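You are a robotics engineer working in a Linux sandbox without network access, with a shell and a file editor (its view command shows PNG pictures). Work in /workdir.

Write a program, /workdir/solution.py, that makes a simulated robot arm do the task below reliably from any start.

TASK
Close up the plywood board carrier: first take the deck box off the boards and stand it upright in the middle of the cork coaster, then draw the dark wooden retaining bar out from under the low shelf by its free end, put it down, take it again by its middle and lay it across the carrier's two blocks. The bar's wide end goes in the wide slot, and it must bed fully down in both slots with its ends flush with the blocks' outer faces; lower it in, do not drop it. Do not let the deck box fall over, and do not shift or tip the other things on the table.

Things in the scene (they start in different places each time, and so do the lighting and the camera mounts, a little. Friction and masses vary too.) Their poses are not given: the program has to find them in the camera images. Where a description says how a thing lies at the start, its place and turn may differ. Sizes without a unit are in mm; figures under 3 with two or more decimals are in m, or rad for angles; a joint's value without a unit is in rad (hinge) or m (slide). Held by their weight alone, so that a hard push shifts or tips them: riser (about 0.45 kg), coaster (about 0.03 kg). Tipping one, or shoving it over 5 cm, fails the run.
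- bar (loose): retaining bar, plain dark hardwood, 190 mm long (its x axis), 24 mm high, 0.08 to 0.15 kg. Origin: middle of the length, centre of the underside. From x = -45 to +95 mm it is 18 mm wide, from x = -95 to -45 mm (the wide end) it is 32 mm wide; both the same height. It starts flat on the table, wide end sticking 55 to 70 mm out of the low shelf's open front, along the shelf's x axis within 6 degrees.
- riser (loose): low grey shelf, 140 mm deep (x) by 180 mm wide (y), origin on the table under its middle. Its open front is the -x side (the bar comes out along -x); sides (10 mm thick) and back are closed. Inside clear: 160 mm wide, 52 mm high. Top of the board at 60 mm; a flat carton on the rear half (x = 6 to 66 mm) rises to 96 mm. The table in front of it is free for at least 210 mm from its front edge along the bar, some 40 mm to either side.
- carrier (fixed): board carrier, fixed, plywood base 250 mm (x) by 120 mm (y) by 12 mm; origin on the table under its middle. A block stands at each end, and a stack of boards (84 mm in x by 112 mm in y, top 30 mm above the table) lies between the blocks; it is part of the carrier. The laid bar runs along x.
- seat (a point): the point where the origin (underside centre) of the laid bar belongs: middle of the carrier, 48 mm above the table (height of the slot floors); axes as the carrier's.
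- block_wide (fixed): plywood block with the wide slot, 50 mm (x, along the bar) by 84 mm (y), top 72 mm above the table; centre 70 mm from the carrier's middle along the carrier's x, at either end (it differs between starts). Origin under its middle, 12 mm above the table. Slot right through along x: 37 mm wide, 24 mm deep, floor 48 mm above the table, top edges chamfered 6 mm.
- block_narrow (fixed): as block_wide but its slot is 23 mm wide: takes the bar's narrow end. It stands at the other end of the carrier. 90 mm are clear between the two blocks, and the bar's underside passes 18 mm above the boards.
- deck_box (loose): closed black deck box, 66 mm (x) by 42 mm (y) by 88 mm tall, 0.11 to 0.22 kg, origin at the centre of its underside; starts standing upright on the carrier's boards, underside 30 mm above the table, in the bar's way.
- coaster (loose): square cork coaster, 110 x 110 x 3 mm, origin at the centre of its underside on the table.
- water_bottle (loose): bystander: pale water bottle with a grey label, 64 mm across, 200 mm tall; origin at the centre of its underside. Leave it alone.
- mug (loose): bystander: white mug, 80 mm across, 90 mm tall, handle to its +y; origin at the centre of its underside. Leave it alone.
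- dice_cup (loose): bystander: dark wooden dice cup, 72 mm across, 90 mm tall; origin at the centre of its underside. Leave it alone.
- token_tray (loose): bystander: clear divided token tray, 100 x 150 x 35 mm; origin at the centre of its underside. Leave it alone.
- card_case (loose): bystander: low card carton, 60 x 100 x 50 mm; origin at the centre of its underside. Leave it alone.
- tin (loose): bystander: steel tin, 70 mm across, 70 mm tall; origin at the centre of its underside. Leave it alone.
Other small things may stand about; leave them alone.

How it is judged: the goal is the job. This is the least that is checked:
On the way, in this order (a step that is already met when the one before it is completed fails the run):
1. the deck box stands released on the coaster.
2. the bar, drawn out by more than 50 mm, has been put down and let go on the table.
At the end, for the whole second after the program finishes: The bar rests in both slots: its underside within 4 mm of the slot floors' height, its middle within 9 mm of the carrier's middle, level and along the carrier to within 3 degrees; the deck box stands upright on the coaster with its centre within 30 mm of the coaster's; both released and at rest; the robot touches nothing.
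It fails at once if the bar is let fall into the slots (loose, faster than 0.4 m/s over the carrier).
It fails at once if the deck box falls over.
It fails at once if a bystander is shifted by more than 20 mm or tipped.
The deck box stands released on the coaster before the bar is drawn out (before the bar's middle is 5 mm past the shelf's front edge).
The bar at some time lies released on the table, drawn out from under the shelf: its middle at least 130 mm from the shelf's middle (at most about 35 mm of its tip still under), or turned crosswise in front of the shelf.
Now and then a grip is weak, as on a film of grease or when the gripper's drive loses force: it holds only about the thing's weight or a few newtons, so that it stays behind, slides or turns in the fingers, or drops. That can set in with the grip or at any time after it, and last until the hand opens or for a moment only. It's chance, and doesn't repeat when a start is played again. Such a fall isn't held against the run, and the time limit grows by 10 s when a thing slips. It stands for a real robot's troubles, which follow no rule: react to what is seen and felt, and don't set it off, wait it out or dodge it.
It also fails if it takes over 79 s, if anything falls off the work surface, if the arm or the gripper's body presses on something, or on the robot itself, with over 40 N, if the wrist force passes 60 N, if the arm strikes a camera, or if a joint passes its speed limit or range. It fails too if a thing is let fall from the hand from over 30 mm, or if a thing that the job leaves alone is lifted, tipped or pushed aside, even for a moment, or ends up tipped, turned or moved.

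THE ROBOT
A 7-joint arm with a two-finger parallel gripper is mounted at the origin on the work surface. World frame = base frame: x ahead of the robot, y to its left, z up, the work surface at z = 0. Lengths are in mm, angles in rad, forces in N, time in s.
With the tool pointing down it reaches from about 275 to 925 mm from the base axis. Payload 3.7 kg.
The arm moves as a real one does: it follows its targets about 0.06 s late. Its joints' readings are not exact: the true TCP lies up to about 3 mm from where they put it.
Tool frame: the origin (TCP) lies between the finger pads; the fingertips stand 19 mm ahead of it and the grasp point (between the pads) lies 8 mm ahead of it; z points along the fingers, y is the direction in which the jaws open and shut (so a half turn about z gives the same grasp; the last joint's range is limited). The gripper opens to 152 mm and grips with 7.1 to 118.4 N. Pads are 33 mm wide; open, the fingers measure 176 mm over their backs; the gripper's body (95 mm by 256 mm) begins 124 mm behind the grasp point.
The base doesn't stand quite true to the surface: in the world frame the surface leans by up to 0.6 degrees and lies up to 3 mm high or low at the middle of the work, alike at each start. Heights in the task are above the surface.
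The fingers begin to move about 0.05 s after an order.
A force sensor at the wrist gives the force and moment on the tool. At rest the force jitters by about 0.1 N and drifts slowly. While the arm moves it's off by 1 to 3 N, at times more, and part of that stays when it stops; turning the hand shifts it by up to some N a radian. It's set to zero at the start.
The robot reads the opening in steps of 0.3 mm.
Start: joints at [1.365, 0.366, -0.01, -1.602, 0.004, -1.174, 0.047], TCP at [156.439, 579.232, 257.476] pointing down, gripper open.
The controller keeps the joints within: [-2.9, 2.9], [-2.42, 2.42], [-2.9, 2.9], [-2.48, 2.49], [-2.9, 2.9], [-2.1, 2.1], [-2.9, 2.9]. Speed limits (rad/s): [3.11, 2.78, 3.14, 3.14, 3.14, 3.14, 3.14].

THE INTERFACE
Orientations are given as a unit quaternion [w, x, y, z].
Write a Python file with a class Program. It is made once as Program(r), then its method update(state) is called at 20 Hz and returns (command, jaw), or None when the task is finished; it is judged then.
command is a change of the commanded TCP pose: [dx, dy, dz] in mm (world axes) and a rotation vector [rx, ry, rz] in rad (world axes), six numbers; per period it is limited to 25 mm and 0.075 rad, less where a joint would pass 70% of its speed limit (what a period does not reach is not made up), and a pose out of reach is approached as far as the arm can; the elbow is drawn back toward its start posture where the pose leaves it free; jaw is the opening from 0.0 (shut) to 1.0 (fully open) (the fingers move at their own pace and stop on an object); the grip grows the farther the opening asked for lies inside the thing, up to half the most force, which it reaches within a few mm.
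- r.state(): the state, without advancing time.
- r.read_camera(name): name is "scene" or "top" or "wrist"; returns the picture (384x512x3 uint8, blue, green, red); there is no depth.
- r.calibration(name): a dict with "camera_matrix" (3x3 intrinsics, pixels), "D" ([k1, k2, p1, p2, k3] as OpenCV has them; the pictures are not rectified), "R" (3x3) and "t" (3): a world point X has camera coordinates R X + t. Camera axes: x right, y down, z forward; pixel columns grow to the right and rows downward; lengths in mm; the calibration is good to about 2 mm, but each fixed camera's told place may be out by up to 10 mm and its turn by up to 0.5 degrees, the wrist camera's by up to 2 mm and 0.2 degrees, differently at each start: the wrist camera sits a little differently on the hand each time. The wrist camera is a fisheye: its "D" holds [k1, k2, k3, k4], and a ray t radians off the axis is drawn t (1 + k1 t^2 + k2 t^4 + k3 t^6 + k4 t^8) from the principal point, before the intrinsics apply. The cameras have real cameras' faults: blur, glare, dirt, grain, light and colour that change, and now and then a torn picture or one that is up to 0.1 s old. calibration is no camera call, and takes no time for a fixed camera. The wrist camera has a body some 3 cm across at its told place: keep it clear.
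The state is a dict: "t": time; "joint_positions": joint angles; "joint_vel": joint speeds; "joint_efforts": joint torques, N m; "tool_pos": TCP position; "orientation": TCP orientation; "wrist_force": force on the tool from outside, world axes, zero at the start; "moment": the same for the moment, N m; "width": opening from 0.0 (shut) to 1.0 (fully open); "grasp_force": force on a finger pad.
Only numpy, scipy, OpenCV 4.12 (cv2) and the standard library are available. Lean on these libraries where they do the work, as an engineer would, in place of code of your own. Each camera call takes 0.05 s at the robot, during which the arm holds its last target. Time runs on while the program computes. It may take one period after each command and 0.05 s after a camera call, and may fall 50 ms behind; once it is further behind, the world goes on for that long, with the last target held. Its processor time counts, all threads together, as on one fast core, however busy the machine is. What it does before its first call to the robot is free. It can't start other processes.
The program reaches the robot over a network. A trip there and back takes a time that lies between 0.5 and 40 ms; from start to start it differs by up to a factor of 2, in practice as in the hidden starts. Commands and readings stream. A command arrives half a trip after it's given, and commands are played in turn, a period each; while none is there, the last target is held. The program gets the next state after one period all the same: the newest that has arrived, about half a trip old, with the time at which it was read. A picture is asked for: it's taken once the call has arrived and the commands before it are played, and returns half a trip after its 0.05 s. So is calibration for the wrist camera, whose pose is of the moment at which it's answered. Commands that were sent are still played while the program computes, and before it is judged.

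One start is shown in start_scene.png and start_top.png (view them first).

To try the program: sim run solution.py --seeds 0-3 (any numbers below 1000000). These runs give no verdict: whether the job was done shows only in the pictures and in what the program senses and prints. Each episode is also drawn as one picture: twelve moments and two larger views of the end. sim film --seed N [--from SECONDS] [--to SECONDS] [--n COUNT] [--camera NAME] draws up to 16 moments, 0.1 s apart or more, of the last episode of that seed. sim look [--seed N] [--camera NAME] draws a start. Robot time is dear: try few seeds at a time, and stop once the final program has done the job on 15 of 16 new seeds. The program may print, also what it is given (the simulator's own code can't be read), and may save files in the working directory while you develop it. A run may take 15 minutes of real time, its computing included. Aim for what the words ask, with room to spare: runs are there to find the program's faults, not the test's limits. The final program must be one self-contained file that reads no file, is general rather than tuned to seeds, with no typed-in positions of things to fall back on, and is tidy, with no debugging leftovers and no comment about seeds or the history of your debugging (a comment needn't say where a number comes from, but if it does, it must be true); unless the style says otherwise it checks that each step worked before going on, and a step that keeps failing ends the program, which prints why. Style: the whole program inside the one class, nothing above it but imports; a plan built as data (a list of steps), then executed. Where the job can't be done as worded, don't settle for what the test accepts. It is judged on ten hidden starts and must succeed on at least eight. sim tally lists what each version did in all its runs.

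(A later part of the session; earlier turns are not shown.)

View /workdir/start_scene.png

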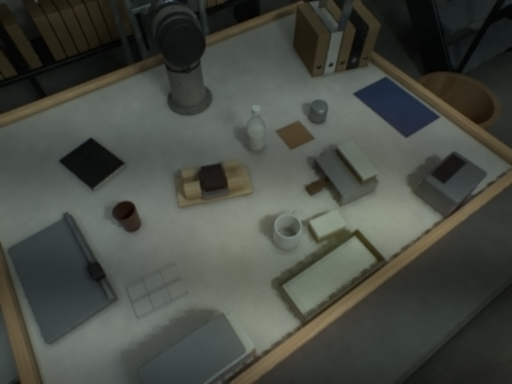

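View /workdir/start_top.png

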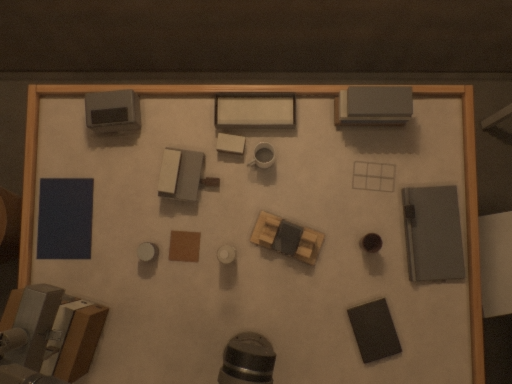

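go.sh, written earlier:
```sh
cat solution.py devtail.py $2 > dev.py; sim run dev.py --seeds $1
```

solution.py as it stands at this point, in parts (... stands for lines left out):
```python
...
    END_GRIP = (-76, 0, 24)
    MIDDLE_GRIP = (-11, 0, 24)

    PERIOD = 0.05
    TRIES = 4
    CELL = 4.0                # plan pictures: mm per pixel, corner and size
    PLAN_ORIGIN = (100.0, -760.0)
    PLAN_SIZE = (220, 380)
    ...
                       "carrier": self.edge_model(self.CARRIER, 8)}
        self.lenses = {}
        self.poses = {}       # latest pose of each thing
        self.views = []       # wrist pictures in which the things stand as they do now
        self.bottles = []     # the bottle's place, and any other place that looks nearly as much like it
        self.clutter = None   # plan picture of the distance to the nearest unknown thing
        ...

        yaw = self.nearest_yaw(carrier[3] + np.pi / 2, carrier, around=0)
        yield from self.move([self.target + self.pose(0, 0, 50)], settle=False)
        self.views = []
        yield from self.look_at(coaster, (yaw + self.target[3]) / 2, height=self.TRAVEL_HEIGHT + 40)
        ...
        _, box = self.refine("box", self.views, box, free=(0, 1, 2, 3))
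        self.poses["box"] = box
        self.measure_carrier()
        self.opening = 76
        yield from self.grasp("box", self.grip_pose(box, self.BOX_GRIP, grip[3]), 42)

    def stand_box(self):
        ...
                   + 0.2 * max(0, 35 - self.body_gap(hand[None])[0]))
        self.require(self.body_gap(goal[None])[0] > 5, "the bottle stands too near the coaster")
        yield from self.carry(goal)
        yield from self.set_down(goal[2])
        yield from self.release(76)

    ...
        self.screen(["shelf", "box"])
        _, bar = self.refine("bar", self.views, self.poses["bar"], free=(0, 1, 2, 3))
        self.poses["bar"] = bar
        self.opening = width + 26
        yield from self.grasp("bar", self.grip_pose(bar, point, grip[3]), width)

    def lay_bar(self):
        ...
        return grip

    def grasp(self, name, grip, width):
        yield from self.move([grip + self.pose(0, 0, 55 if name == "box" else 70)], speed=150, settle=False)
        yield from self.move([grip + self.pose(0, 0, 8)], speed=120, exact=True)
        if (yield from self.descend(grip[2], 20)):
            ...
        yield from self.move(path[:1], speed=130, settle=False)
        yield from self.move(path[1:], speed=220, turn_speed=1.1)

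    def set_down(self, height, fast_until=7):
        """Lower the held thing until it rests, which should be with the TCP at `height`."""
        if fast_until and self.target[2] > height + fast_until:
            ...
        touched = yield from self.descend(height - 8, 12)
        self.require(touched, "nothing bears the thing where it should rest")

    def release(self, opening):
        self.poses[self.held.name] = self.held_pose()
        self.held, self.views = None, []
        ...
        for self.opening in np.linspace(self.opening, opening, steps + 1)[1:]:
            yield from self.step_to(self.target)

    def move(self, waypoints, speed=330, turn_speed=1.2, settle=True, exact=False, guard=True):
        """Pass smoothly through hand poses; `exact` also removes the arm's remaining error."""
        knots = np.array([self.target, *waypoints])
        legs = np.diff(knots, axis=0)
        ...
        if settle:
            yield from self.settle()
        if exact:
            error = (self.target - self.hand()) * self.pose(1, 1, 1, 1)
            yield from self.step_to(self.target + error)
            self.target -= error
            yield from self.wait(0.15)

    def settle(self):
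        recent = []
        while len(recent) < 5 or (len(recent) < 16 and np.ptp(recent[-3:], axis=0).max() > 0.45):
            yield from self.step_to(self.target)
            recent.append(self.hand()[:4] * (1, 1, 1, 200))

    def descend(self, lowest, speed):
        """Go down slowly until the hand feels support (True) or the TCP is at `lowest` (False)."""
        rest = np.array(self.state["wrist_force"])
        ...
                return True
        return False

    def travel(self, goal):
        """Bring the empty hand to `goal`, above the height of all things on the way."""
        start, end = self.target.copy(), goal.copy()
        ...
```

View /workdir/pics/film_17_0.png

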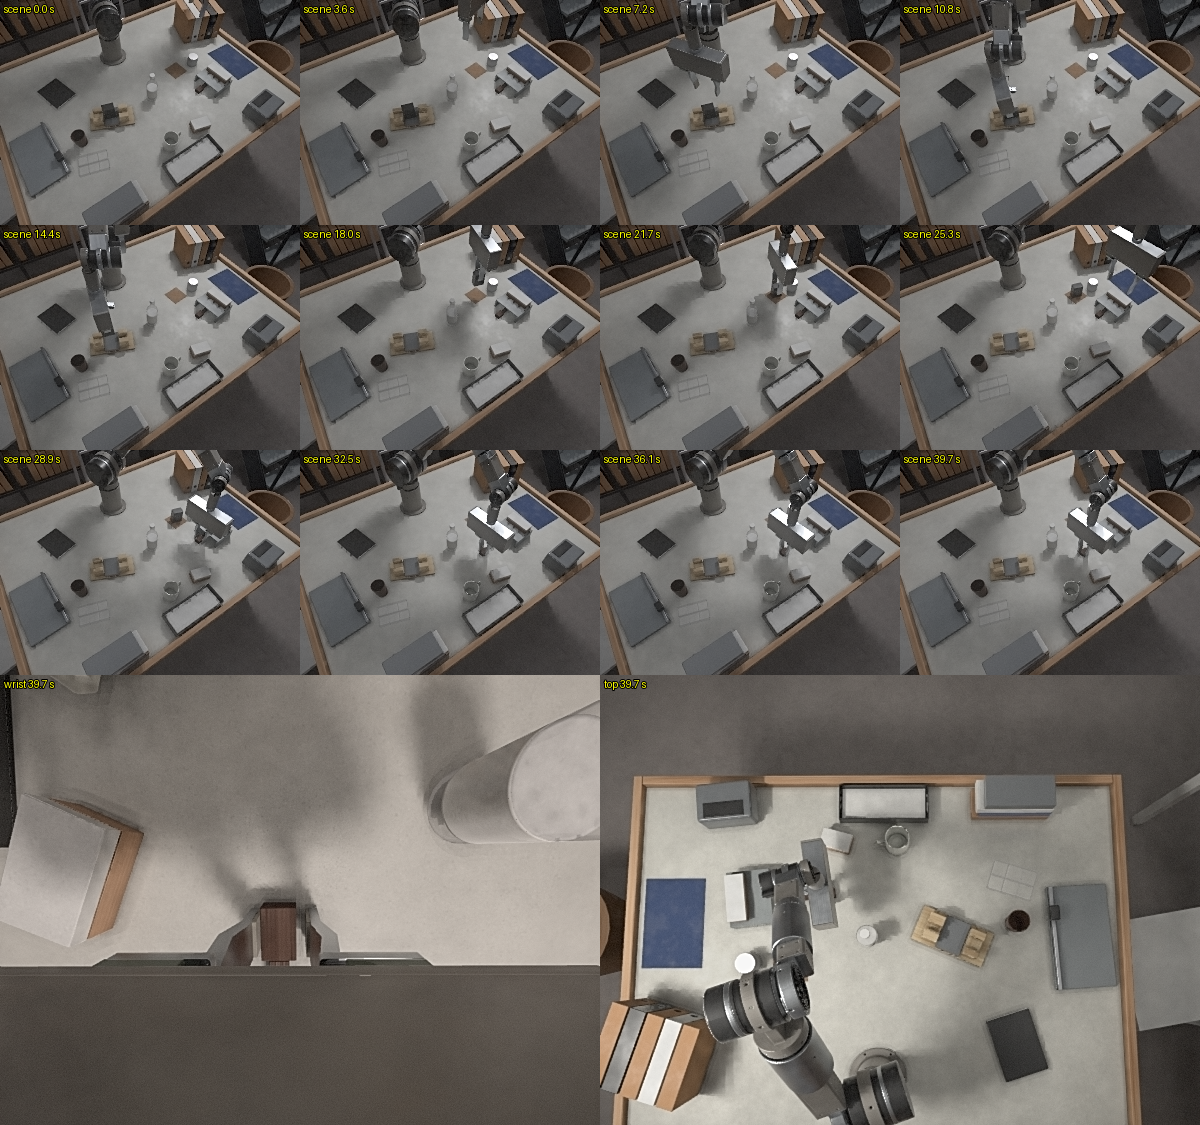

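```bash
cd /workdir; python3 - <<'E'
s=open('solution.py').read()
def sub(a,b,new):
    global s
    i=s.index(a); j=s.index(b,i); s=s[:i]+new+s[j:]
def rep(a,b):
    global s
    assert a in s,a; s=s.replace(a,b)
sub('    def descend(','    def travel(','''    def descend(self, goal, creep=5, slow_from=0, speed=200):
        """Servo down to `goal`, creeping once below the height `slow_from`; True if support stops the hand.

        The arm is stiff and its joints stick when they reverse, so it goes down in one slowing motion."""
        rest, pace, touched = self.state["wrist_force"][2], 0, False
        while not touched and self.hand()[2] - self.LAG * pace / 2 > goal[2]:
            hand = self.hand()
            ahead = min(hand[2] - self.LAG * pace, self.target[2] + 4) - max(goal[2], slow_from)
            pace = min(np.clip(4.5 * ahead, creep, speed), pace + 40)
            drift = np.clip(goal - hand, -6, 6) * self.pose(0.1, 0.1, 0, 0.1)
            yield from self.step_to(self.target + drift - self.pose(0, 0, pace * self.PERIOD))
            touched = self.state["wrist_force"][2] - rest > (3.5 if pace < 30 else 6)
        yield from self.step_to(np.r_[self.hand()[:3] + (0, 0, 1.5), self.target[3:]])
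        return touched

''')
rep('''        if exact:
            error = (self.target - self.hand()) * self.pose(1, 1, 1, 1)
            yield from self.step_to(self.target + error)
            self.target -= error
            yield from self.wait(0.15)
''','')
rep("settle=True, exact=False, guard","settle=True, guard")
rep("hand poses; `exact` also removes the arm's remaining error.","hand poses.")
rep("    PERIOD = 0.05\n","    PERIOD = 0.05\n    LAG = 0.15                # from a command to its effect in the readings\n")
sub('        yield from self.move([grip + self.pose(0, 0, 55','        self.views = []','''        if (yield from self.descend(grip, creep=10)):
            raise self.Setback("the fingers have touched something on the way down")
''')
rep("        self.opening = 76\n","        yield from self.move_jaws(76, 300)\n")
rep("        self.opening = width + 26\n","        yield from self.move_jaws(width + 26, 300)\n")
sub("    def set_down(","    def release(",'''    def set_down(self, goal):
        """Lower the held thing until it rests, which should be with the hand at `goal`."""
        yield from self.descend(goal - self.pose(0, 0, 5), slow_from=goal[2] + 5)

''')
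rep("self.set_down(goal[2])","self.set_down(goal)")
open('solution.py','w').write(s)
E
cat > x1.py <<'E'
_B2=Program
class Program(_B2):
    def __init__(self,r):
        super().__init__(r); self.plan=self.plan[:3]+[('exp',self.exp,'exp')]+self.plan[3:4]
    def exp(self):
        w=self.width()
        yield from self.move_jaws(w-4,100)
        yield from self.move_jaws(w+0.3,2)
        yield from self.move_jaws(w-4,4)
        yield from self.move_jaws(w-0.6,100)
        yield from self.wait(.3)
E
sh go.sh 1-1 x1.py; python3 rep.py -1; python3 rep.py -1 8.3 40 | cut -c1-150 | awk '{split($1,a,"."); if ($1<17 || $1>19.5) print}'
```

```text
seed 1: ran (25.09 s, 1.23 s of it while the program computed)
  peaks (forces smoothed over 0.04 s; joint_speed as a share of its limit): {'wrist_N': 13.84, 'joint_speed': 0.35}
  printed:
    /workdir/runs/1799224390.844.pkl
    Done at 23.8 s.
seed 1 drawn, picture: /workdir/pics/film_18_1.png
1 run
0.0 survey the table
6.8 find the box
6.8 take the box
6.8      fit coaster v[2, 3] 0.628 [441.73 276.53   0.     1.36   0.     0.  ] d [  6.84 -19.25   0.    -0.01   0.     0.  ]
6.8      fit carrier v[2, 3] 0.427 [ 603.11 -251.      0.      1.6     0.      0.  ] d [  5.27 -19.52   0.     0.01   0.     0.  ]
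6.8      fit box v[2, 3] 0.551 [ 603.69 -254.6    30.      2.07    0.      0.  ] d [ 0.58 -3.6   0.    0.47  0.    0.  ]
9.1      refine box v[2, 3, 4] 0.438 [ 605.74 -253.83   22.98    2.04    0.      0.  ] d [ 2.05  0.77 -7.02 -0.02  0.    0.  ]
9.1      refine carrier v[2, 3, 4] 0.412 [ 604.64 -250.65   -0.13    1.61    0.      0.  ] d [ 1.53  0.34 -0.13  0.01  0.    0.  ]
9.1      refine carrier v[2, 3, 4] 0.441 [ 604.65 -250.55   -0.39    4.75    0.      0.  ] d [ 1.54  0.44 -0.39  0.01  0.    0.  ]
15.6 stand the box on the coaster
[array([410.05,  64.62])]
carry [ 605.3  -253.75   92.72   -1.1 ] [array([ 605.3 , -253.75,  175.43,   -1.1 ]), array([580.75,  29.05, 175.43,  -1.1 ]), array([441.73, 276.53, 175.43,  -1.1 ])]
8.32 [ 597.98 -253.87  175.46] [-5.71  0.73  2.46] F [-1.96  0.1   0.89] M [-0.11  0.05 -0.02] w 109.9/110 g 0.0 None
8.38 [ 599.33 -253.11  174.69] [-4.36  1.49  1.69] F [-1.36  0.22  1.22] M [-0.05  0.01 -0.01] w 109.9/110 g 0.0 None
8.43 [ 600.41 -252.64  173.84] [-3.28  1.96  0.84] F [-0.91  0.88  0.11] M [-0.01  0.01 -0.02] w 109.9/110 g 0.0 None
8.47 [ 601.16 -252.69  173.07] [-2.53  1.9   0.07] F [-0.93  0.94 -0.5 ] M [ 0.    0.01 -0.01] w 109.9/110 g 0.0 None
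8.53 [ 601.79 -252.89  172.33] [-1.9   1.71 -0.67] F [-1.23  0.82 -0.12] M [-0.01  0.   -0.01] w 109.9/110 g 0.0 None
8.57 [ 602.34 -253.15  171.64] [-1.35  1.45 -1.36] F [-0.86  0.85 -0.09] M [-0.01  0.01 -0.02] w 109.9/110 g 0.0 None
8.62 [ 602.85 -253.5   171.  ] [-0.85  1.1  -2.  ] F [-0.9   0.97  0.03] M [-0.01  0.01 -0.02] w 109.9/110 g 0.0 None
8.68 [ 603.46 -253.77  170.71] [-0.23  0.83 -2.29] F [-1.21  0.68 -0.68] M [ 0.    0.02 -0.02] w 109.9/110 g 0.0 None
8.72 [ 604.14 -254.1   171.05] [ 0.45  0.5  -1.95] F [-1.02  0.66 -0.52] M [-0.02  0.02 -0.01] w 109.9/110 g 0.0 None
8.78 [ 604.96 -254.41  171.91] [ 1.27  0.19 -1.09] F [-0.96  0.66 -0.31] M [-0.01  0.02 -0.02] w 109.9/110 g 0.0 None
8.82 [ 605.78 -254.71  173.02] [ 2.09 -0.11  0.02] F [-0.89  0.32  0.  ] M [ 0.    0.01 -0.01] w 109.9/110 g 0.0 None
8.88 [ 606.58 -255.01  174.12] [ 2.89 -0.42  1.12] F [-1.2   0.49  0.18] M [-0.01  0.02 -0.02] w 109.9/110 g 0.0 None
8.93 [ 607.31 -255.32  175.1 ] [ 3.62 -0.72  2.1 ] F [-0.59  0.49  0.53] M [-0.04 -0.08 -0.01] w 109.9/110 g 0.0 None
8.97 [ 607.3  -255.32  175.43] [ 3.61 -0.72  2.43] F [-1.    0.44  0.2 ] M [-0.02  0.   -0.01] w 109.9/110 g 0.0 None
9.03 [ 606.65 -255.04  175.28] [ 2.95 -0.45  2.28] F [-1.11  0.49 -0.09] M [-0.01  0.04 -0.01] w 109.9/110 g 0.0 None
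9.07 [ 605.92 -254.88  174.94] [ 2.23 -0.28  1.94] F [-1.26  0.61 -0.12] M [-0.    0.05 -0.01] w 109.9/99 g 0.0 None
9.28 [ 604.72 -254.13  174.22] [1.03 0.47 1.22] F [-0.89  1.05  0.1 ] M [ 0.02  0.02 -0.01] w 109.9/87 g 0.0 None
9.32 [ 604.41 -254.41  174.01] [0.72 0.19 1.01] F [-0.95  0.58 -0.13] M [-0.01  0.02 -0.02] w 107.6/76 g 0.0 None
9.38 [ 604.04 -254.63  173.72] [ 0.18 -0.11  2.72] F [-1.34  0.13 -0.2 ] M [-0.03  0.04 -0.01] w 99.3/76 g 0.0 None
9.43 [ 603.91 -254.48  173.58] [-0.13 -0.03  6.58] F [-1.36  0.86  0.13] M [-0.01  0.05 -0.01] w 89.2/76 g 0.0 None
9.47 [ 604.28 -254.32  173.06] [ 0.09  0.08 12.06] F [-1.4   0.73  1.07] M [-0.    0.03 -0.01] w 80.9/76 g 0.0 None
9.53 [ 604.91 -254.28  171.21] [ 0.63  0.08 18.21] F [-1.4   0.76  0.11] M [-0.01  0.04 -0.02] w 77.8/76 g 0.0 None
9.57 [ 605.68 -254.29  168.58] [ 1.4   0.03 25.58] F [-0.93  1.57  1.35] M [ 0.01  0.03 -0.02] w 76.5/76 g 0.0 None
9.62 [ 606.42 -254.47  164.26] [ 2.2  -0.22 30.99] F [-1.43  0.19  3.03] M [-0.01  0.07 -0.01] w 76.2/76 g 0.0 None
9.68 [ 606.91 -254.65  156.84] [ 2.81 -0.49 31.82] F [-0.28  0.35  1.6 ] M [-0.01  0.02 -0.02] w 76.2/76 g 0.0 None
9.72 [ 606.82 -254.62  147.19] [ 2.83 -0.53 29.25] F [-0.33 -0.2   0.07] M [-0.02  0.03 -0.01] w 75.9/76 g 0.0 None
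9.78 [ 606.21 -254.31  137.13] [ 2.27 -0.27 24.8 ] F [-1.13  0.06  0.23] M [-0.02  0.04 -0.03] w 75.9/76 g 0.0 None
9.82 [ 605.62 -253.86  128.27] [ 1.67  0.17 20.55] F [-0.4   1.04 -0.16] M [ 0.    0.06 -0.01] w 75.9/76 g 0.0 None
9.88 [ 605.28 -253.46  120.81] [ 1.28  0.61 16.69] F [-0.43  1.2  -0.33] M [ 0.1  -0.   -0.03] w 75.9/76 g 0.0 None
9.93 [ 605.01 -253.59  114.7 ] [ 0.93  0.5  13.49] F [-1.43  0.64 -1.12] M [-0.03  0.04 -0.01] w 75.9/76 g 0.0 None
9.97 [ 604.87 -253.69  109.69] [ 0.71  0.42 10.73] F [-1.26  0.79 -1.  ] M [-0.02  0.03 -0.02] w 75.9/76 g 0.0 None
10.03 [ 604.81 -253.79  105.7 ] [0.55 0.33 8.52] F [-0.75  0.56 -0.61] M [-0.01  0.02 -0.  ] w 75.9/76 g 0.0 None
10.07 [ 604.83 -253.82  102.55] [0.48 0.29 6.77] F [-0.46  0.68 -0.37] M [-0.02  0.01 -0.02] w 75.9/76 g 0.0 None
10.12 [ 604.82 -253.81  100.08] [0.38 0.31 5.4 ] F [-0.66  0.64  0.06] M [ 0.01  0.02 -0.02] w 75.9/76 g 0.0 None
10.18 [ 604.86 -253.85   98.21] [0.33 0.27 4.41] F [-0.95  0.97  0.13] M [-0.    0.01  0.01] w 75.9/76 g 0.0 None
10.22 [ 604.91 -253.82   96.76] [0.3  0.3  3.67] F [-0.73  0.56  0.12] M [-0.    0.03 -0.01] w 75.9/76 g 0.0 None
10.28 [ 604.97 -253.81   95.64] [0.29 0.31 3.12] F [-0.83  0.23  0.09] M [-0.01  0.03 -0.01] w 75.9/76 g 0.0 None
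10.32 [ 605.06 -253.78   94.76] [0.3  0.34 2.74] F [-0.66  0.36  0.03] M [ 0.    0.   -0.01] w 75.9/76 g 0.0 None
10.38 [ 605.12 -253.77   94.04] [0.3  0.35 2.52] F [-0.83  0.67  0.05] M [-0.01  0.01 -0.  ] w 75.9/76 g 0.0 None
10.43 [ 605.16 -253.77   93.45] [0.28 0.36 2.43] F [-1.    0.66  0.24] M [-0.01  0.02 -0.01] w 75.9/76 g 0.0 None
10.47 [ 605.21 -253.74   92.87] [0.27 0.4  2.35] F [-0.77  0.6   0.06] M [0.   0.02 0.01] w 75.9/76 g 0.0 None
10.53 [ 605.26 -253.76   92.31] [0.28 0.39 2.3 ] F [-1.03  0.48  0.12] M [-0.02  0.01 -0.01] w 75.9/76 g 0.0 None
10.57 [ 605.27 -253.71   91.74] [0.24 0.45 2.23] F [-1.04  0.81 -0.03] M [-0.03  0.01 -0.03] w 75.9/76 g 0.0 None
10.62 [ 605.3  -253.75   91.22] [ 0.   0.  -1.5] F [-0.62  0.63 -0.29] M [ 0.    0.03 -0.01] w 75.9/76 g 0.0 None
10.68 [ 605.28 -253.74   90.66] [-0.02  0.   -2.05] F [-0.87  0.45 -0.22] M [-0.02 -0.02 -0.01] w 75.9/73 g 0.0 None
10.72 [ 605.41 -253.79   90.47] [ 0.12 -0.04 -2.24] F [-0.35  0.24  0.28] M [-0.06 -0.06 -0.02] w 75.9/69 g 0.0 None
10.78 [ 605.61 -253.68   90.25] [ 0.32  0.07 -2.47] F [-0.96  0.86 -0.08] M [-0.02  0.01 -0.  ] w 74.4/66 g 0.0 None
10.82 [ 605.84 -253.64   90.1 ] [ 0.55  0.1  -2.61] F [-1.28  1.04  0.01] M [ 0.    0.02 -0.02] w 71.8/63 g 0.0 None
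10.88 [ 606.   -253.71   89.87] [ 0.71  0.04 -2.84] F [-1.09  0.82  0.17] M [-0.    0.03 -0.02] w 68.7/59 g 0.0 None
10.93 [ 606.17 -253.74   89.67] [ 0.88  0.   -3.05] F [-0.82  0.72  0.2 ] M [-0.01  0.02 -0.  ] w 65.3/56 g 0.0 None
10.97 [ 606.25 -253.83   89.46] [ 0.95 -0.08 -3.26] F [0.24 0.27 0.99] M [-0.04 -0.11 -0.01] w 61.9/53 g 0.0 None
11.03 [ 605.76 -253.62   89.21] [ 0.47  0.13 -3.51] F [-1.21  0.64 -0.06] M [ 0.01  0.02 -0.01] w 58.8/49 g 0.0 None
11.07 [ 605.54 -253.51   89.48] [ 0.24  0.23 -3.23] F [-1.39  0.79  0.05] M [ 0.    0.03 -0.02] w 55.5/46 g 0.0 None
11.12 [ 605.56 -253.53   90.17] [ 0.27  0.22 -2.54] F [-1.    0.86 -0.25] M [-0.01  0.02 -0.02] w 52.1/44 g 0.0 None
11.18 [ 605.46 -253.43   91.04] [ 0.17  0.31 -1.68] F [-1.21  0.63  0.12] M [ 0.01  0.04 -0.01] w 48.7/42 g 0.0 None
11.22 [ 605.42 -253.4    91.8 ] [ 0.12  0.35 -0.91] F [-1.1   0.95  0.15] M [ 0.    0.03 -0.  ] w 46.1/40 g 0.0 None
11.28 [ 605.51 -253.41   92.41] [ 0.21  0.33 -0.31] F [-0.97  0.91  0.11] M [ 0.01  0.02 -0.01] w 43.8/38 g 0.0 None
11.32 [ 605.56 -253.42   92.83] [0.27 0.33 0.12] F [-1.33  0.58 -0.75] M [-0.02  0.03 -0.02] w 41.7/36 g 3.8 None
11.38 [ 605.51 -253.34   93.02] [0.22 0.4  0.3 ] F [-0.73  0.69 -1.1 ] M [-0.02  0.01 -0.01] w 41.7/35 g 59.2 None
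11.43 [ 605.44 -253.31   93.12] [0.14 0.44 0.41] F [-0.85  0.74 -1.43] M [-0.01  0.01 -0.03] w 41.7/33 g 59.2 None
11.47 [ 605.39 -253.24   93.16] [0.1  0.51 0.45] F [-0.98  0.58 -1.4 ] M [-0.    0.02 -0.01] w 41.7/31 g 59.2 None
11.53 [ 605.35 -253.23   93.22] [0.06 0.52 0.51] F [-0.99  0.6  -1.38] M [ 0.    0.02 -0.02] w 41.7/29 g 59.2 None
11.57 [ 605.32 -253.23   93.26] [0.02 0.52 0.55] F [-0.95  0.61 -1.3 ] M [ 0.01  0.02 -0.01] w 41.7/27 g 59.2 None
11.62 [ 605.26 -253.21   93.3 ] [-0.04  0.53  0.59] F [-1.    0.59 -1.4 ] M [-0.    0.02 -0.01] w 41.7/27 g 59.2 None
11.68 [ 605.21 -253.19   93.33] [-0.09  0.56  0.61] F [-0.92  0.49 -1.35] M [-0.02  0.01 -0.01] w 41.7/27 g 59.2 None
11.72 [ 605.16 -253.17   93.36] [-0.14  0.57  0.64] F [-1.01  0.51 -1.27] M [-0.02  0.01 -0.03] w 41.7/27 g 59.2 None
11.78 [ 605.11 -253.14   93.39] [-0.18  0.61  0.67] F [-0.89  0.71 -1.37] M [-0.01  0.02 -0.03] w 41.7/27 g 59.2 None
11.82 [ 605.08 -253.13   93.42] [-0.22  0.61  0.7 ] F [-0.91  0.62 -1.37] M [ 0.    0.02 -0.01] w 41.7/27 g 59.2 None
11.88 [ 604.99 -253.1    93.41] [-0.3   0.65  0.69] F [-1.02  0.62 -1.25] M [-0. -0. -0.] w 41.7/31 g 59.2 box
11.93 [ 604.93 -253.12   93.41] [-0.37  0.63  0.69] F [-0.94  0.6  -1.32] M [-0.01  0.04 -0.01] w 41.7/34 g 59.2 box
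11.97 [ 604.95 -253.05   93.41] [-0.35  0.7   0.7 ] F [-0.98  0.45 -1.34] M [ 0.    0.01 -0.02] w 41.7/38 g 59.2 box
12.03 [ 604.85 -253.04   93.43] [-0.45  0.71  0.72] F [-0.82  0.5  -1.44] M [ 0.01  0.01 -0.01] w 41.7/38 g 59.2 box
12.07 [ 604.8  -253.     93.42] [-0.49  0.75  0.7 ] F [-0.91  0.64 -1.48] M [-0.    0.03 -0.  ] w 41.7/38 g 59.2 box
12.12 [ 604.75 -253.02   93.44] [-0.54  0.73  0.73] F [-0.79  0.54 -1.49] M [-0.01  0.02  0.  ] w 41.7/38 g 59.2 box
12.18 [ 604.71 -252.99   93.45] [-0.59  0.75  0.73] F [-1.08  0.59 -1.34] M [-0.01  0.03 -0.02] w 41.7/38 g 59.2 box
12.22 [ 604.65 -252.98   93.43] [-0.65  0.77  0.71] F [-0.94  0.59 -1.2 ] M [ 0.01  0.01 -0.02] w 41.7/38 g 59.2 box
12.28 [ 604.62 -252.96   93.44] [-0.67  0.79  0.72] F [-0.99  0.56 -1.34] M [-0.01  0.03 -0.02] w 41.7/38 g 37.5 box
12.32 [ 604.58 -252.93   93.44] [-0.72  0.82  0.73] F [-0.84  0.6  -1.35] M [-0.01  0.01 -0.01] w 41.7/38 g 25.3 box
12.38 [ 604.5  -252.93   93.43] [-0.79  0.81  0.72] F [-0.96  0.51 -1.38] M [-0.01  0.01 -0.01] w 41.7/39 g 24.2 box
12.43 [ 604.48 -252.85   93.43] [-0.81  0.89  0.72] F [-0.99  0.54 -1.27] M [ 0.01  0.02 -0.02] w 41.7/39 g 24.1 box
12.47 [ 604.44 -252.86   93.44] [-0.85  0.89  0.72] F [-1.03  0.58 -1.26] M [-0.01  0.   -0.01] w 41.7/39 g 24.1 box
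12.53 [ 604.71 -253.     93.43] [-0.59  0.75  0.72] F [-1.06  0.58 -0.99] M [-0.01  0.01 -0.02] w 41.7/39 g 24.1 box
12.57 [ 605.03 -253.13   93.44] [-0.27  0.61  0.72] F [-0.82  0.64 -1.06] M [-0.01  0.01 -0.01] w 41.7/39 g 24.1 box
12.62 [ 605.15 -253.21   93.43] [-0.15  0.54  0.71] F [-0.95  0.68 -1.13] M [-0.    0.01 -0.02] w 41.7/39 g 24.1 box
12.68 [ 605.21 -253.2    93.44] [-0.08  0.54  0.73] F [-0.93  0.77 -1.02] M [-0.01  0.01 -0.02] w 41.7/39 g 24.1 box
12.72 [ 605.28 -253.23   93.44] [-0.01  0.52  0.73] F [-1.05  0.63 -1.09] M [ 0.01  0.01 -0.03] w 41.7/39 g 59.2 box
12.78 [ 605.3  -253.25   93.42] [0.  0.5 0.7] F [-1.05  0.71 -1.15] M [ 0.02  0.02 -0.02] w 41.7/39 g 59.2 box
12.82 [ 605.36 -253.26   93.46] [0.06 0.49 0.75] F [-1.1   0.81 -1.12] M [-0.    0.04 -0.01] w 41.7/39 g 59.2 box
12.88 [ 605.39 -253.26   93.45] [0.1  0.49 0.73] F [-0.97  0.79 -1.24] M [-0.    0.02 -0.02] w 41.7/40 g 59.2 box
12.93 [ 605.41 -253.29   93.46] [0.12 0.45 0.75] F [-0.97  0.64 -1.12] M [-0.01  0.02 -0.02] w 41.7/40 g 59.2 box
12.97 [ 605.4  -253.29   93.45] [0.1  0.45 0.73] F [-0.95  0.65 -1.24] M [-0.01  0.02 -0.02] w 41.7/40 g 59.2 box
13.03 [ 605.45 -253.3    93.43] [0.15 0.44 0.72] F [-1.13  0.76 -1.17] M [ 0.    0.04 -0.02] w 41.7/40 g 59.2 box
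13.07 [ 605.45 -253.31   93.45] [0.16 0.44 0.74] F [-1.08  0.86 -1.12] M [ 0.01  0.01 -0.  ] w 41.7/40 g 59.2 box
13.12 [ 605.47 -253.29   93.43] [0.17 0.46 0.71] F [-0.96  0.81 -1.11] M [-0.01  0.01 -0.03] w 41.7/40 g 59.2 box
13.18 [ 605.47 -253.3    93.45] [0.17 0.44 0.73] F [-1.04  0.73 -1.26] M [-0.    0.01 -0.01] w 41.7/40 g 59.2 box
13.22 [ 605.48 -253.3    93.44] [0.18 0.44 0.72] F [-1.04  0.69 -1.25] M [-0.    0.02 -0.02] w 41.7/40 g 59.2 box
13.28 [ 605.47 -253.31   93.44] [0.17 0.43 0.73] F [-1.12  0.67 -1.21] M [-0.01  0.01 -0.  ] w 41.7/40 g 59.2 box
13.32 [ 605.46 -253.3    93.43] [0.17 0.44 0.71] F [-0.97  0.73 -1.24] M [ 0. -0.  0.] w 41.7/40 g 59.2 box
13.38 [ 605.5  -253.29   93.46] [0.2  0.45 0.74] F [-1.04  0.8  -1.16] M [-0.01  0.01 -0.  ] w 41.7/41 g 57.7 box
13.43 [ 605.49 -253.34   93.43] [0.19 0.41 0.72] F [-0.97  0.71 -1.3 ] M [-0.01  0.03 -0.01] w 41.7/41 g 54.1 box
13.47 [ 605.48 -253.3    93.44] [0.19 0.44 0.72] F [-1.13  0.69 -1.17] M [-0.01  0.04 -0.02] w 41.7/41 g 50.3 box
13.53 [ 605.48 -253.32   93.45] [0.19 0.43 0.73] F [-1.02  0.73 -1.3 ] M [-0.    0.02 -0.01] w 41.7/41 g 46.6 box
13.57 [ 605.48 -253.33   93.43] [0.18 0.42 0.71] F [-1.18  0.68 -1.1 ] M [-0.02  0.04 -0.  ] w 41.7/41 g 33.4 box
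13.62 [ 605.45 -253.31   93.44] [0.16 0.44 0.72] F [-0.9   0.75 -1.12] M [-0.01  0.02 -0.01] w 41.7/41 g 15.7 box
13.68 [ 605.52 -253.32   93.45] [0.22 0.42 0.73] F [-1.07  0.65 -1.08] M [-0.01  0.02 -0.  ] w 41.7/41 g 14.4 box
13.72 [ 605.5  -253.33   93.46] [0.2  0.41 0.74] F [-1.09  0.76 -1.12] M [-0.    0.04 -0.  ] w 41.7/41 g 14.2 box
13.78 [ 605.49 -253.33   93.47] [0.19 0.41 0.76] F [-1.04  0.81 -1.14] M [-0.01  0.02 -0.01] w 41.7/41 g 14.2 box
13.82 [ 605.52 -253.31   93.45] [0.22 0.43 0.74] F [-1.08  0.78 -1.16] M [ 0.    0.02 -0.01] w 41.7/41 g 14.2 box
13.88 [ 605.5  -253.31   93.45] [0.21 0.43 0.73] F [-1.    0.65 -1.01] M [-0.    0.02 -0.01] w 41.7/42 g 14.2 box
13.93 [ 605.5  -253.32   93.46] [0.2  0.43 0.75] F [-1.07  0.81 -1.13] M [ 0.    0.03 -0.02] w 41.7/42 g 16.3 box
13.97 [ 605.5  -253.28   93.42] [0.2  0.46 0.71] F [-0.89  0.64 -0.97] M [-0.02  0.02 -0.02] w 41.7/42 g 12.8 box
14.03 [ 605.46 -253.33   93.43] [0.17 0.42 0.72] F [-0.93  0.64 -1.12] M [-0.01  0.03 -0.02] w 41.7/42 g 9.1 box
14.07 [ 605.49 -253.32   93.45] [0.2  0.42 0.74] F [-1.01  0.85 -1.03] M [ 0.01  0.02 -0.01] w 41.7/42 g 5.3 box
14.12 [ 605.51 -253.31   93.46] [0.22 0.43 0.74] F [-0.95  0.81 -1.05] M [ 0.01  0.03 -0.02] w 42.0/42 g 1.6 box
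14.18 [ 605.49 -253.36   93.47] [0.19 0.38 0.76] F [-1.23  0.77  0.16] M [-0.01  0.08 -0.02] w 42.0/42 g 0.1 box
14.22 [ 605.48 -253.39   93.49] [0.19 0.35 0.77] F [-1.26  0.71  0.12] M [-0.01  0.05  0.  ] w 42.0/42 g 0.0 box
14.28 [ 605.47 -253.39   93.52] [0.17 0.36 0.8 ] F [-1.28  0.7  -0.1 ] M [-0.02  0.07 -0.01] w 42.0/41 g 0.1 box
14.32 [ 605.5  -253.36   93.53] [0.2  0.38 0.81] F [-1.03  0.7  -0.26] M [-0.03 -0.   -0.02] w 41.7/41 g 8.2 box
14.38 [ 605.51 -253.38   93.55] [0.21 0.37 0.83] F [-0.91  0.53 -0.14] M [-0.06 -0.03 -0.02] w 41.7/41 g 15.7 box
< truncated lines 139-146 >
... 0.85  1.54] M [ 0.05  0.18 -0.02] w 41.7/39 g 59.2 box
14.82 [ 605.5  -253.34   93.53] [0.2  0.41 0.82] F [-1.71  0.72  1.88] M [ 0.03  0.19 -0.01] w 41.7/39 g 59.2 box
14.88 [ 605.46 -253.4    93.51] [0.16 0.35 0.79] F [-1.7   0.85  2.  ] M [0.04 0.2  0.  ] w 41.7/39 g 59.2 box
14.93 [ 605.48 -253.37   93.53] [0.18 0.37 0.81] F [-1.78  0.77  2.24] M [ 0.06  0.21 -0.01] w 41.7/39 g 59.2 box
14.97 [ 605.51 -253.35   93.54] [0.21 0.39 0.82] F [-1.77  0.84  2.38] M [ 0.05  0.21 -0.  ] w 41.7/39 g 59.2 box
15.03 [ 605.5  -253.36   93.52] [0.2  0.39 0.81] F [-1.82  0.78  2.4 ] M [ 0.05  0.23 -0.  ] w 41.7/39 g 59.2 box
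15.07 [ 605.5  -253.37   93.54] [0.21 0.38 0.82] F [-1.83  0.98  2.58] M [ 0.04  0.22 -0.01] w 41.7/38 g 59.2 box
15.12 [ 605.48 -253.38   93.53] [0.19 0.37 0.81] F [-1.91  0.87  2.82] M [ 0.05  0.22 -0.01] w 41.7/38 g 59.2 box
15.18 [ 605.49 -253.36   93.53] [0.2  0.38 0.82] F [-1.93  0.91  2.92] M [ 0.06  0.24 -0.02] w 41.7/38 g 59.2 box
15.22 [ 605.49 -253.36   93.53] [0.19 0.39 0.81] F [-1.95  0.9   3.05] M [ 0.05  0.24 -0.01] w 41.7/38 g 59.2 box
15.28 [ 605.5  -253.36   93.51] [0.2  0.39 0.79] F [-2.09  0.96  3.1 ] M [ 0.04  0.25 -0.01] w 41.7/41 g 59.2 box
15.32 [ 605.49 -253.38   93.53] [0.19 0.37 0.81] F [-1.97  0.87  3.23] M [ 0.05  0.25 -0.01] w 41.7/41 g 59.2 box
15.38 [ 605.51 -253.36   93.51] [0.21 0.39 0.8 ] F [-1.95  0.8   3.34] M [ 0.06  0.27 -0.02] w 41.7/41 g 30.2 box
15.43 [ 605.53 -253.35   93.52] [0.23 0.4  0.81] F [-1.95  0.83  3.5 ] M [0.05 0.26 0.  ] w 41.7/41 g 27.7 box
15.47 [ 605.5  -253.35   93.52] [0.21 0.4  0.8 ] F [-2.05  0.87  3.59] M [ 0.05  0.26 -0.03] w 41.7/41 g 27.7 box
15.53 [ 605.51 -253.39   93.54] [0.22 0.36 0.82] F [-2.08  0.92  3.67] M [ 0.05  0.28 -0.01] w 41.7/41 g 27.7 box
15.57 [ 605.49 -253.34   93.49] [0.19 0.4  0.77] F [-2.06  0.91  3.92] M [ 0.06  0.26 -0.02] w 41.7/41 g 27.7 box
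15.62 [ 605.51 -253.37   93.53] [0.21 0.37 0.82] F [-2.01  0.9   3.89] M [ 0.07  0.26 -0.02] w 41.7/41 g 27.7 box
15.68 [ 605.5  -253.36   93.52] [ 0.21  0.39 -0.82] F [-2.14  0.88  4.13] M [ 0.05  0.27 -0.  ] w 41.7/41 g 27.7 box
15.72 [ 605.51 -253.35   93.52] [ 0.22  0.4  -4.07] F [-2.04  0.77  3.42] M [ 0.06  0.25 -0.01] w 41.7/41 g 27.7 box
15.78 [ 605.64 -253.32   93.73] [ 0.35  0.43 -8.73] F [-1.27  1.02 -2.39] M [ 0.02  0.06 -0.01] w 41.7/41 g 27.7 box
15.82 [ 606.05 -253.34   94.86] [  0.76   0.41 -14.1 ] F [-0.27  0.63 -3.33] M [-0.05 -0.09 -0.03] w 41.7/41 g 27.7 box
15.88 [ 604.91 -252.89   97.36] [ -0.39   0.85 -18.11] F [ 0.01 -0.14 -2.82] M [-0.07 -0.14 -0.02] w 41.7/41 g 27.7 box
15.93 [ 601.97 -251.76  101.65] [ -3.32   1.99 -20.32] F [-1.83  1.26 -3.59] M [ 0.05  0.18 -0.01] w 41.7/41 g 27.7 box
15.97 [ 600.89 -251.42  108.27] [ -4.41   2.33 -20.2 ] F [-2.19  0.55 -2.3 ] M [ 0.05  0.18 -0.03] w 41.7/41 g 27.7 box
16.02 [ 601.76 -251.88  116.17] [ -3.53   1.86 -18.8 ] F [-1.81  1.   -1.56] M [-0.    0.05 -0.01] w 41.7/41 g 27.7 box
16.07 [ 603.19 -252.47  124.28] [ -2.11   1.28 -17.18] F [-1.71 -0.43 -2.19] M [-0.03 -0.04 -0.01] w 41.7/41 g 27.7 box
16.12 [ 604.2  -252.89  131.95] [ -1.09   0.85 -16.01] F [-1.44 -0.04 -1.73] M [-0.   -0.02 -0.01] w 41.7/41 g 27.7 box
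16.18 [ 604.74 -253.05  139.07] [ -0.55   0.7  -15.4 ] F [-1.84  1.74 -0.67] M [ 0.   -0.   -0.02] w 41.7/41 g 27.7 box
16.23 [ 605.01 -253.1   145.8 ] [ -0.29   0.65 -15.17] F [-1.64  1.12 -1.32] M [-0.01  0.01 -0.01] w 41.7/41 g 27.7 box
16.27 [ 605.11 -253.18  152.33] [ -0.18   0.57 -14.69] F [-0.8   1.53 -1.4 ] M [ 0.01  0.02 -0.03] w 41.7/41 g 27.7 box
16.32 [ 605.16 -253.17  158.71] [ -0.14   0.57 -12.74] F [-0.77  1.3  -1.04] M [ 0.    0.03 -0.01] w 41.7/41 g 27.7 box
16.38 [ 605.28 -253.21  164.99] [-0.01  0.53 -9.26] F [-1.19  0.87 -0.54] M [ 0.    0.04 -0.01] w 41.7/41 g 27.7 box
16.43 [ 605.58 -253.33  170.63] [ 0.29  0.41 -4.8 ] F [-0.85  0.65 -0.  ] M [-0.01  0.02 -0.02] w 41.7/41 g 27.7 box
16.48 [ 605.91 -253.5   174.8 ] [ 0.62  0.24 -0.63] F [-1.42  0.81 -0.46] M [-0.    0.02  0.  ] w 41.7/41 g 27.7 box
16.52 [ 606.1  -253.59  177.14] [ 0.94 -1.41  1.71] F [-1.23  0.56 -0.28] M [ 0.01  0.   -0.03] w 41.7/41 g 27.7 box
16.57 [ 606.09 -253.57  177.67] [ 1.2  -4.52  2.24] F [-0.84  0.65 -0.65] M [-0.02  0.01 -0.  ] w 41.7/41 g 27.7 box
16.62 [ 606.18 -253.37  177.66] [ 1.7  -9.02  2.23] F [-0.43  0.9  -0.58] M [ 0.03 -0.05 -0.01] w 41.7/41 g 27.7 box
16.68 [ 606.22 -253.22  177.63] [  2.28 -15.13   2.2 ] F [-1.07  0.49 -2.46] M [-0.03  0.03 -0.01] w 41.7/41 g 27.7 box
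16.73 [ 606.18 -251.83  178.13] [  2.92 -21.57   2.7 ] F [-0.2  -1.14 -0.83] M [-0.3  -0.08 -0.01] w 41.7/41 g 27.7 box
16.77 [ 604.64 -247.2   177.96] [  2.2  -26.33   2.53] F [-1.54 -1.41 -0.96] M [-0.24  0.13 -0.01] w 41.7/41 g 27.7 box
16.82 [ 603.4  -240.    177.49] [  1.91 -30.09   2.06] F [-1.06 -0.35 -2.24] M [-0.22  0.05 -0.03] w 41.7/41 g 27.7 box
16.88 [ 602.49 -230.69  177.09] [  1.95 -31.74   1.66] F [-1.31 -0.33 -1.79] M [-0.18  0.   -0.01] w 41.7/41 g 27.7 box
16.93 [ 601.63 -219.48  176.87] [  2.04 -31.48   1.44] F [ 0.3  -0.42 -0.71] M [-0.11 -0.   -0.02] w 41.7/41 g 27.7 box
16.98 [ 600.75 -207.3   176.97] [  2.11 -30.26   1.54] F [-1.71  0.45 -0.37] M [ 0.    0.03 -0.02] w 41.7/41 g 27.7 box
19.52 [441.16 279.29 177.86] [-0.57  2.76  2.43] F [-1.28  0.81 -1.38] M [ 0.05  0.05 -0.01] w 41.7/41 g 27.7 box
19.57 [440.95 279.61 177.87] [-0.78  3.08  2.44] F [-1.31  1.52 -1.37] M [ 0.09  0.05 -0.01] w 41.7/41 g 27.7 box
19.62 [441.17 279.02 177.95] [-0.56  2.49  2.52] F [-1.42  0.96 -1.17] M [ 0.04  0.04 -0.  ] w 41.7/41 g 27.7 box
19.68 [441.54 278.   178.06] [-0.19  1.47  2.63] F [-1.61  0.4  -1.14] M [-0.    0.03 -0.03] w 41.7/41 g 27.7 box
19.73 [441.86 276.94 178.13] [0.13 0.41 2.7 ] F [-1.18  0.49 -1.24] M [-0.03  0.02 -0.03] w 41.7/41 g 27.7 box
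19.77 [442.14 276.12 178.25] [ 0.41 -0.41  2.82] F [-0.61 -0.01 -1.39] M [-0.02  0.01 -0.  ] w 41.7/41 g 27.7 box
19.82 [442.27 275.46 178.31] [ 0.54 -1.07  2.88] F [-0.63  0.38 -1.21] M [-0.03  0.03 -0.02] w 41.7/41 g 27.7 box
19.88 [442.3  275.04 178.28] [ 0.57 -1.5   2.85] F [ 0.08  0.11 -0.7 ] M [-0.08 -0.12 -0.01] w 41.7/41 g 27.7 box
19.93 [441.73 275.1  177.73] [ 0.   -1.43  2.31] F [-0.92  0.7  -1.34] M [ 0.03  0.01 -0.01] w 41.7/41 g 27.7 box
19.98 [441.2  275.14 177.02] [-0.53 -1.39  1.59] F [-1.23  0.73 -1.22] M [-0.    0.02 -0.01] w 41.7/41 g 27.7 box
20.02 [440.73 275.13 176.32] [-1.   -1.41  0.89] F [-1.16  0.79 -1.63] M [-0.    0.01  0.01] w 41.7/41 g 27.7 box
20.07 [440.36 275.09 175.73] [-1.37 -1.44  0.3 ] F [-1.47  0.7  -1.28] M [ 0.    0.02 -0.02] w 41.7/41 g 27.7 box
20.12 [440.   275.   175.21] [-1.73 -1.53 -0.22] F [-1.33  0.87 -1.27] M [ 0.    0.02 -0.03] w 41.7/41 g 27.7 box
20.18 [439.69 274.96 174.87] [-2.04 -1.57 -0.56] F [-1.28  0.78 -1.52] M [-0.02  0.03 -0.01] w 41.7/41 g 27.7 box
20.23 [439.93 275.24 174.92] [-1.98 -1.42  1.49] F [-1.23  1.04 -1.12] M [-0.01  0.03 -0.03] w 41.7/41 g 27.7 box
20.27 [440.49 275.68 175.2 ] [-1.55 -1.06  5.77] F [-0.9   1.16 -0.95] M [ 0.03  0.01 -0.01] w 41.7/41 g 27.7 box
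20.32 [441.18 276.22 174.89] [-0.91 -0.56 11.46] F [-1.16  0.4  -0.17] M [-0.03  0.04 -0.  ] w 41.7/41 g 27.7 box
20.38 [442.75 277.39 173.34] [ 0.75  0.7  17.91] F [-1.69 -0.24  0.15] M [-0.08  0.15 -0.03] w 41.7/41 g 27.7 box
20.43 [445.59 279.41 170.4 ] [ 3.99  3.01 24.97] F [0.44 1.96 0.43] M [ 0.03 -0.05 -0.01] w 41.7/41 g 27.7 box
20.48 [447.85 281.03 164.72] [ 6.84  5.08 29.29] F [0.65 1.1  0.67] M [ 0.1  -0.12 -0.01] w 41.7/41 g 27.7 box
20.52 [448.15 281.29 155.96] [ 7.74  5.82 30.53] F [-0.26  1.78  0.41] M [ 0.06 -0.05 -0.01] w 41.7/41 g 27.7 box
20.57 [447.4  280.77 145.56] [ 7.56  5.72 29.03] F [-1.17  0.05 -0.93] M [-0.01  0.01 -0.01] w 41.7/41 g 27.7 box
20.62 [446.24 279.97 134.72] [ 6.85  5.26 25.4 ] F [-1.87 -1.07 -1.74] M [-0.02  0.02 -0.01] w 41.7/41 g 27.7 box
20.68 [445.21 279.2  124.51] [ 6.17  4.76 21.24] F [-1.52  0.58 -1.97] M [-0.03  0.04 -0.02] w 41.7/41 g 27.7 box
20.73 [444.28 278.49 115.62] [ 5.5   4.25 17.18] F [-0.81 -0.04 -2.41] M [-0.03  0.05 -0.01] w 41.7/41 g 27.7 box
20.77 [443.63 277.97 108.38] [ 5.03  3.87 13.96] F [-1.02  0.78 -2.35] M [-0.01  0.03 -0.03] w 41.7/41 g 27.7 box
20.82 [443.05 277.57 102.54] [ 4.58  3.57 11.38] F [-1.06  0.5  -1.76] M [-0.   -0.01 -0.02] w 41.7/41 g 27.7 box
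20.88 [442.25 276.98  97.85] [3.84 3.03 9.4 ] F [-1.93 -0.35 -2.2 ] M [-0.01  0.   -0.  ] w 41.7/41 g 27.7 box
20.93 [441.41 276.4   94.07] [2.96 2.43 7.86] F [-1.12 -0.01 -1.98] M [-0.    0.04 -0.01] w 41.7/41 g 27.7 box
20.98 [440.74 275.9   91.08] [2.2  1.87 6.76] F [-1.26  0.57 -1.6 ] M [-0.01  0.04 -0.01] w 41.7/41 g 27.7 box
21.02 [440.32 275.55  88.64] [1.63 1.42 5.89] F [-0.96  0.85 -1.56] M [-0.02  0.02 -0.01] w 41.7/41 g 27.7 box
21.07 [440.06 275.38  86.64] [1.21 1.14 5.22] F [-1.54  0.31 -1.2 ] M [-0.03  0.01 -0.01] w 41.7/41 g 27.7 box
21.12 [439.96 275.3   84.92] [0.93 0.94 4.61] F [-1.05  0.96 -1.28] M [-0.01  0.02 -0.02] w 41.7/41 g 27.7 box
21.18 [439.91 275.28  83.44] [0.7  0.78 4.05] F [-1.13  0.7  -1.89] M [-0.02  0.03 -0.02] w 41.7/41 g 27.7 box
21.23 [439.89 275.32  82.13] [0.5  0.71 3.5 ] F [-1.26  0.47 -1.95] M [-0.02  0.02 -0.02] w 41.7/41 g 27.7 box
21.27 [439.94 275.3   81.02] [0.36 0.56 3.  ] F [-0.88  0.94 -1.61] M [ 0.    0.02 -0.02] w 41.7/41 g 27.7 box
21.32 [439.97 275.34  80.08] [0.22 0.49 2.57] F [-1.06  0.71 -1.51] M [-0.01  0.01 -0.01] w 41.7/41 g 27.7 box
21.38 [440.03 275.36  79.3 ] [0.11 0.38 2.19] F [-1.18  0.39 -1.38] M [-0.02  0.02 -0.01] w 41.7/41 g 27.7 box
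21.43 [440.   275.3   78.62] [-0.1   0.2   1.82] F [-0.89  0.69 -1.18] M [-0.01  0.01 -0.02] w 41.7/41 g 27.7 box
21.48 [439.94 275.27  78.03] [-0.33  0.05  1.48] F [-0.9   0.84 -1.31] M [-0.02  0.01 -0.02] w 41.7/41 g 27.7 box
21.52 [439.82 275.18  77.55] [-0.64 -0.17  1.25] F [-1.21  0.79 -1.26] M [-0.    0.01  0.01] w 41.7/41 g 27.7 box
21.57 [439.7  275.08  77.11] [-0.96 -0.42  1.07] F [-1.23  0.59 -1.23] M [-0.01  0.   -0.02] w 41.7/41 g 27.7 box
21.62 [439.52 274.99  76.7 ] [-1.37 -0.67  0.9 ] F [-1.06  0.52 -1.32] M [-0.01  0.02 -0.02] w 41.7/41 g 27.7 box
21.68 [439.38 274.86  76.31] [-1.74 -0.96  0.77] F [-0.96  0.81 -1.08] M [ 0.    0.01 -0.01] w 41.7/41 g 27.7 box
21.73 [439.22 274.73  75.88] [-2.16 -1.27  0.59] F [-1.02  0.35 -0.6 ] M [-0.    0.01 -0.02] w 41.7/41 g 27.7 box
21.77 [439.04 274.63  75.43] [-2.6  -1.56  0.39] F [-0.83  0.63 -1.21] M [-0.    0.01 -0.01] w 41.7/41 g 27.7 box
21.82 [438.86 274.49  74.97] [-3.07 -1.91  0.18] F [-0.9   0.78 -0.82] M [-0.01  0.01 -0.02] w 41.7/41 g 27.7 box
21.88 [438.65 274.35  74.49] [-3.59 -2.27 -0.05] F [-0.93  0.51 -1.08] M [-0.01 -0.   -0.01] w 41.7/41 g 27.7 box
21.93 [438.48 274.23  74.03] [-4.08 -2.61 -0.26] F [-2.13 -0.17 -1.77] M [-0.1   0.13 -0.02] w 41.7/41 g 27.8 box
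21.98 [439.01 274.61  73.88] [-3.83 -2.43 -0.16] F [-1.71  0.12 -1.55] M [-0.03  0.06 -0.01] w 41.7/41 g 27.7 box
22.02 [440.04 275.28  73.94] [-2.97 -1.88  0.15] F [-1.23  0.66 -1.33] M [-0.   -0.01 -0.01] w 41.7/41 g 27.7 box
22.07 [440.95 275.99  74.01] [-2.14 -1.23  0.46] F [-0.52  0.85 -1.01] M [ 0.02 -0.01 -0.01] w 41.7/41 g 27.7 box
22.12 [441.65 276.48  74.  ] [-1.44 -0.75  0.7 ] F [-0.65  0.98 -1.47] M [-0.   -0.03 -0.  ] w 41.7/41 g 27.7 box
22.18 [442.26 276.93  73.86] [-0.79 -0.25  0.82] F [-0.76  1.15 -1.4 ] M [ 0.02 -0.03 -0.  ] w 41.7/41 g 27.7 box
22.23 [442.69 277.24  73.73] [-0.26  0.13  0.94] F [-0.59  0.74 -1.19] M [ 0.02 -0.01 -0.01] w 41.7/41 g 27.7 box
22.27 [442.84 277.32  73.57] [0.   0.29 1.02] F [-0.7   0.64 -1.13] M [ 0.01 -0.   -0.02] w 41.7/41 g 27.7 box
22.32 [442.86 277.33  73.4 ] [0.14 0.37 1.11] F [-1.07  0.67 -1.46] M [-0.    0.02 -0.02] w 41.7/41 g 27.7 box
22.38 [442.91 277.35  73.26] [0.31 0.48 1.22] F [-1.12  0.46 -1.19] M [ 0.    0.03 -0.02] w 41.7/41 g 27.7 box
22.43 [443.01 277.43  73.15] [0.53 0.65 1.36] F [-0.93  0.58 -1.33] M [-0.    0.02 -0.03] w 41.7/41 g 27.7 box
22.48 [443.08 277.5   72.99] [0.74 0.81 1.45] F [-0.92  0.71 -1.12] M [-0.01  0.   -0.02] w 41.7/41 g 27.7 box
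22.52 [443.16 277.56  72.86] [0.96 0.98 1.56] F [-1.11  0.52 -1.1 ] M [-0.01  0.   -0.03] w 41.7/41 g 27.7 box
22.57 [443.26 277.62  72.72] [1.21 1.14 1.67] F [-0.95  0.92 -1.08] M [-0.01  0.01 -0.02] w 41.7/41 g 27.7 box
22.62 [443.35 277.69  72.58] [1.47 1.34 1.78] F [-1.22  0.61 -1.04] M [-0.01  0.01 -0.  ] w 41.7/41 g 27.7 box
22.68 [443.46 277.76  72.47] [1.75 1.53 1.92] F [-0.91  0.6  -1.03] M [ 0.    0.03 -0.01] w 41.7/41 g 27.7 box
22.73 [443.57 277.83  72.33] [2.05 1.73 2.04] F [-0.89  0.52 -1.16] M [-0.02  0.01 -0.01] w 41.7/41 g 27.7 box
22.77 [443.69 277.94  72.2 ] [2.36 1.98 2.16] F [-0.85  0.74 -1.1 ] M [-0.02  0.03 -0.  ] w 41.7/41 g 27.7 box
22.82 [443.83 278.01  72.1 ] [2.71 2.19 2.3 ] F [-0.92  0.71 -1.13] M [-0.03  0.03 -0.01] w 41.7/41 g 27.7 box
22.88 [443.97 278.14  71.99] [3.07 2.49 2.44] F [-0.96  0.78 -1.07] M [-0.02  0.03 -0.02] w 41.7/41 g 27.7 box
22.93 [444.12 278.26  71.92] [3.46 2.78 2.63] F [-0.89  0.75 -1.07] M [-0.    0.02 -0.03] w 41.7/41 g 27.7 box
22.98 [444.26 278.36  71.83] [3.86 3.06 2.78] F [-0.9   0.74 -1.05] M [-0.    0.03 -0.01] w 41.7/41 g 27.7 box
23.02 [444.26 278.33  71.65] [4.1  3.21 2.86] F [-0.51  1.06 -0.93] M [ 0.04 -0.05 -0.03] w 41.7/41 g 27.7 box
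23.07 [443.46 277.76  71.14] [3.48 2.77 2.6 ] F [-0.98  1.25 -1.19] M [ 0.01  0.02 -0.01] w 41.7/41 g 27.7 box
23.12 [442.43 277.06  70.58] [2.52 2.12 2.28] F [-1.44  0.77 -1.8 ] M [-0.03  0.04 -0.02] w 41.7/41 g 27.7 box
23.18 [441.63 276.45  70.08] [1.71 1.5  2.03] F [-0.79  0.53 -1.3 ] M [-0.03  0.03 -0.  ] w 41.7/41 g 27.7 box
23.23 [441.09 276.06  69.65] [1.1  1.07 1.85] F [-0.91  0.51 -1.27] M [-0.03  0.04 -0.01] w 41.7/41 g 27.7 box
23.27 [440.95 276.02  69.44] [ 0.   0.  -1.5] F [-2.94  1.75 10.99] M [ 0.15  0.32 -0.03] w 41.7/41 g 27.8 box
23.32 [440.92 276.    69.42] [-0.03 -0.02 -1.52] F [-2.8   2.09 16.7 ] M [ 0.16  0.33 -0.04] w 41.7/43 g 27.7 None
23.38 [440.91 276.02  69.42] [-0.04 -0.01 -1.52] F [-1.08  1.67 12.02] M [ 0.12 -0.17 -0.04] w 41.7/46 g 27.6 None
23.43 [440.64 275.88  69.32] [-0.31 -0.14 -1.62] F [-2.91 -0.21 -1.63] M [-0.14  0.23 -0.  ] w 42.5/52 g 0.0 None
23.48 [440.65 275.85  69.37] [-0.31 -0.18 -1.57] F [-1.81  0.13 -0.8 ] M [-0.05  0.13 -0.01] w 44.3/58 g 0.0 None
23.52 [440.38 275.52  69.42] [-0.57 -0.5  -1.52] F [-1.05  0.71 -0.15] M [ 0.    0.03 -0.02] w 47.4/64 g 0.0 None
23.57 [439.75 275.33  69.41] [-1.2  -0.69 -1.52] F [-1.38  0.97  0.2 ] M [ 0.02  0.03 -0.01] w 52.6/70 g 0.0 None
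23.62 [439.3  275.08  69.44] [-1.65 -0.94 -1.5 ] F [-1.02  0.63  0.25] M [ 0.    0.02 -0.  ] w 58.3/76 g 0.0 None
23.68 [438.96 274.84  69.44] [-2.   -1.18 -1.5 ] F [-1.04  0.7   0.29] M [-0.01 -0.01 -0.03] w 64.3/76 g 0.0 None
23.73 [438.72 274.67  69.48] [-2.23 -1.35 -1.45] F [-1.19  0.71 -0.05] M [ 0.    0.01 -0.01] w 70.2/76 g 0.0 None
23.77 [438.77 274.69  69.65] [-2.18 -1.33 -1.29] F [-1.07  0.48  0.08] M [-0.02  0.03 -0.01] w 74.1/76 g 0.0 None
```

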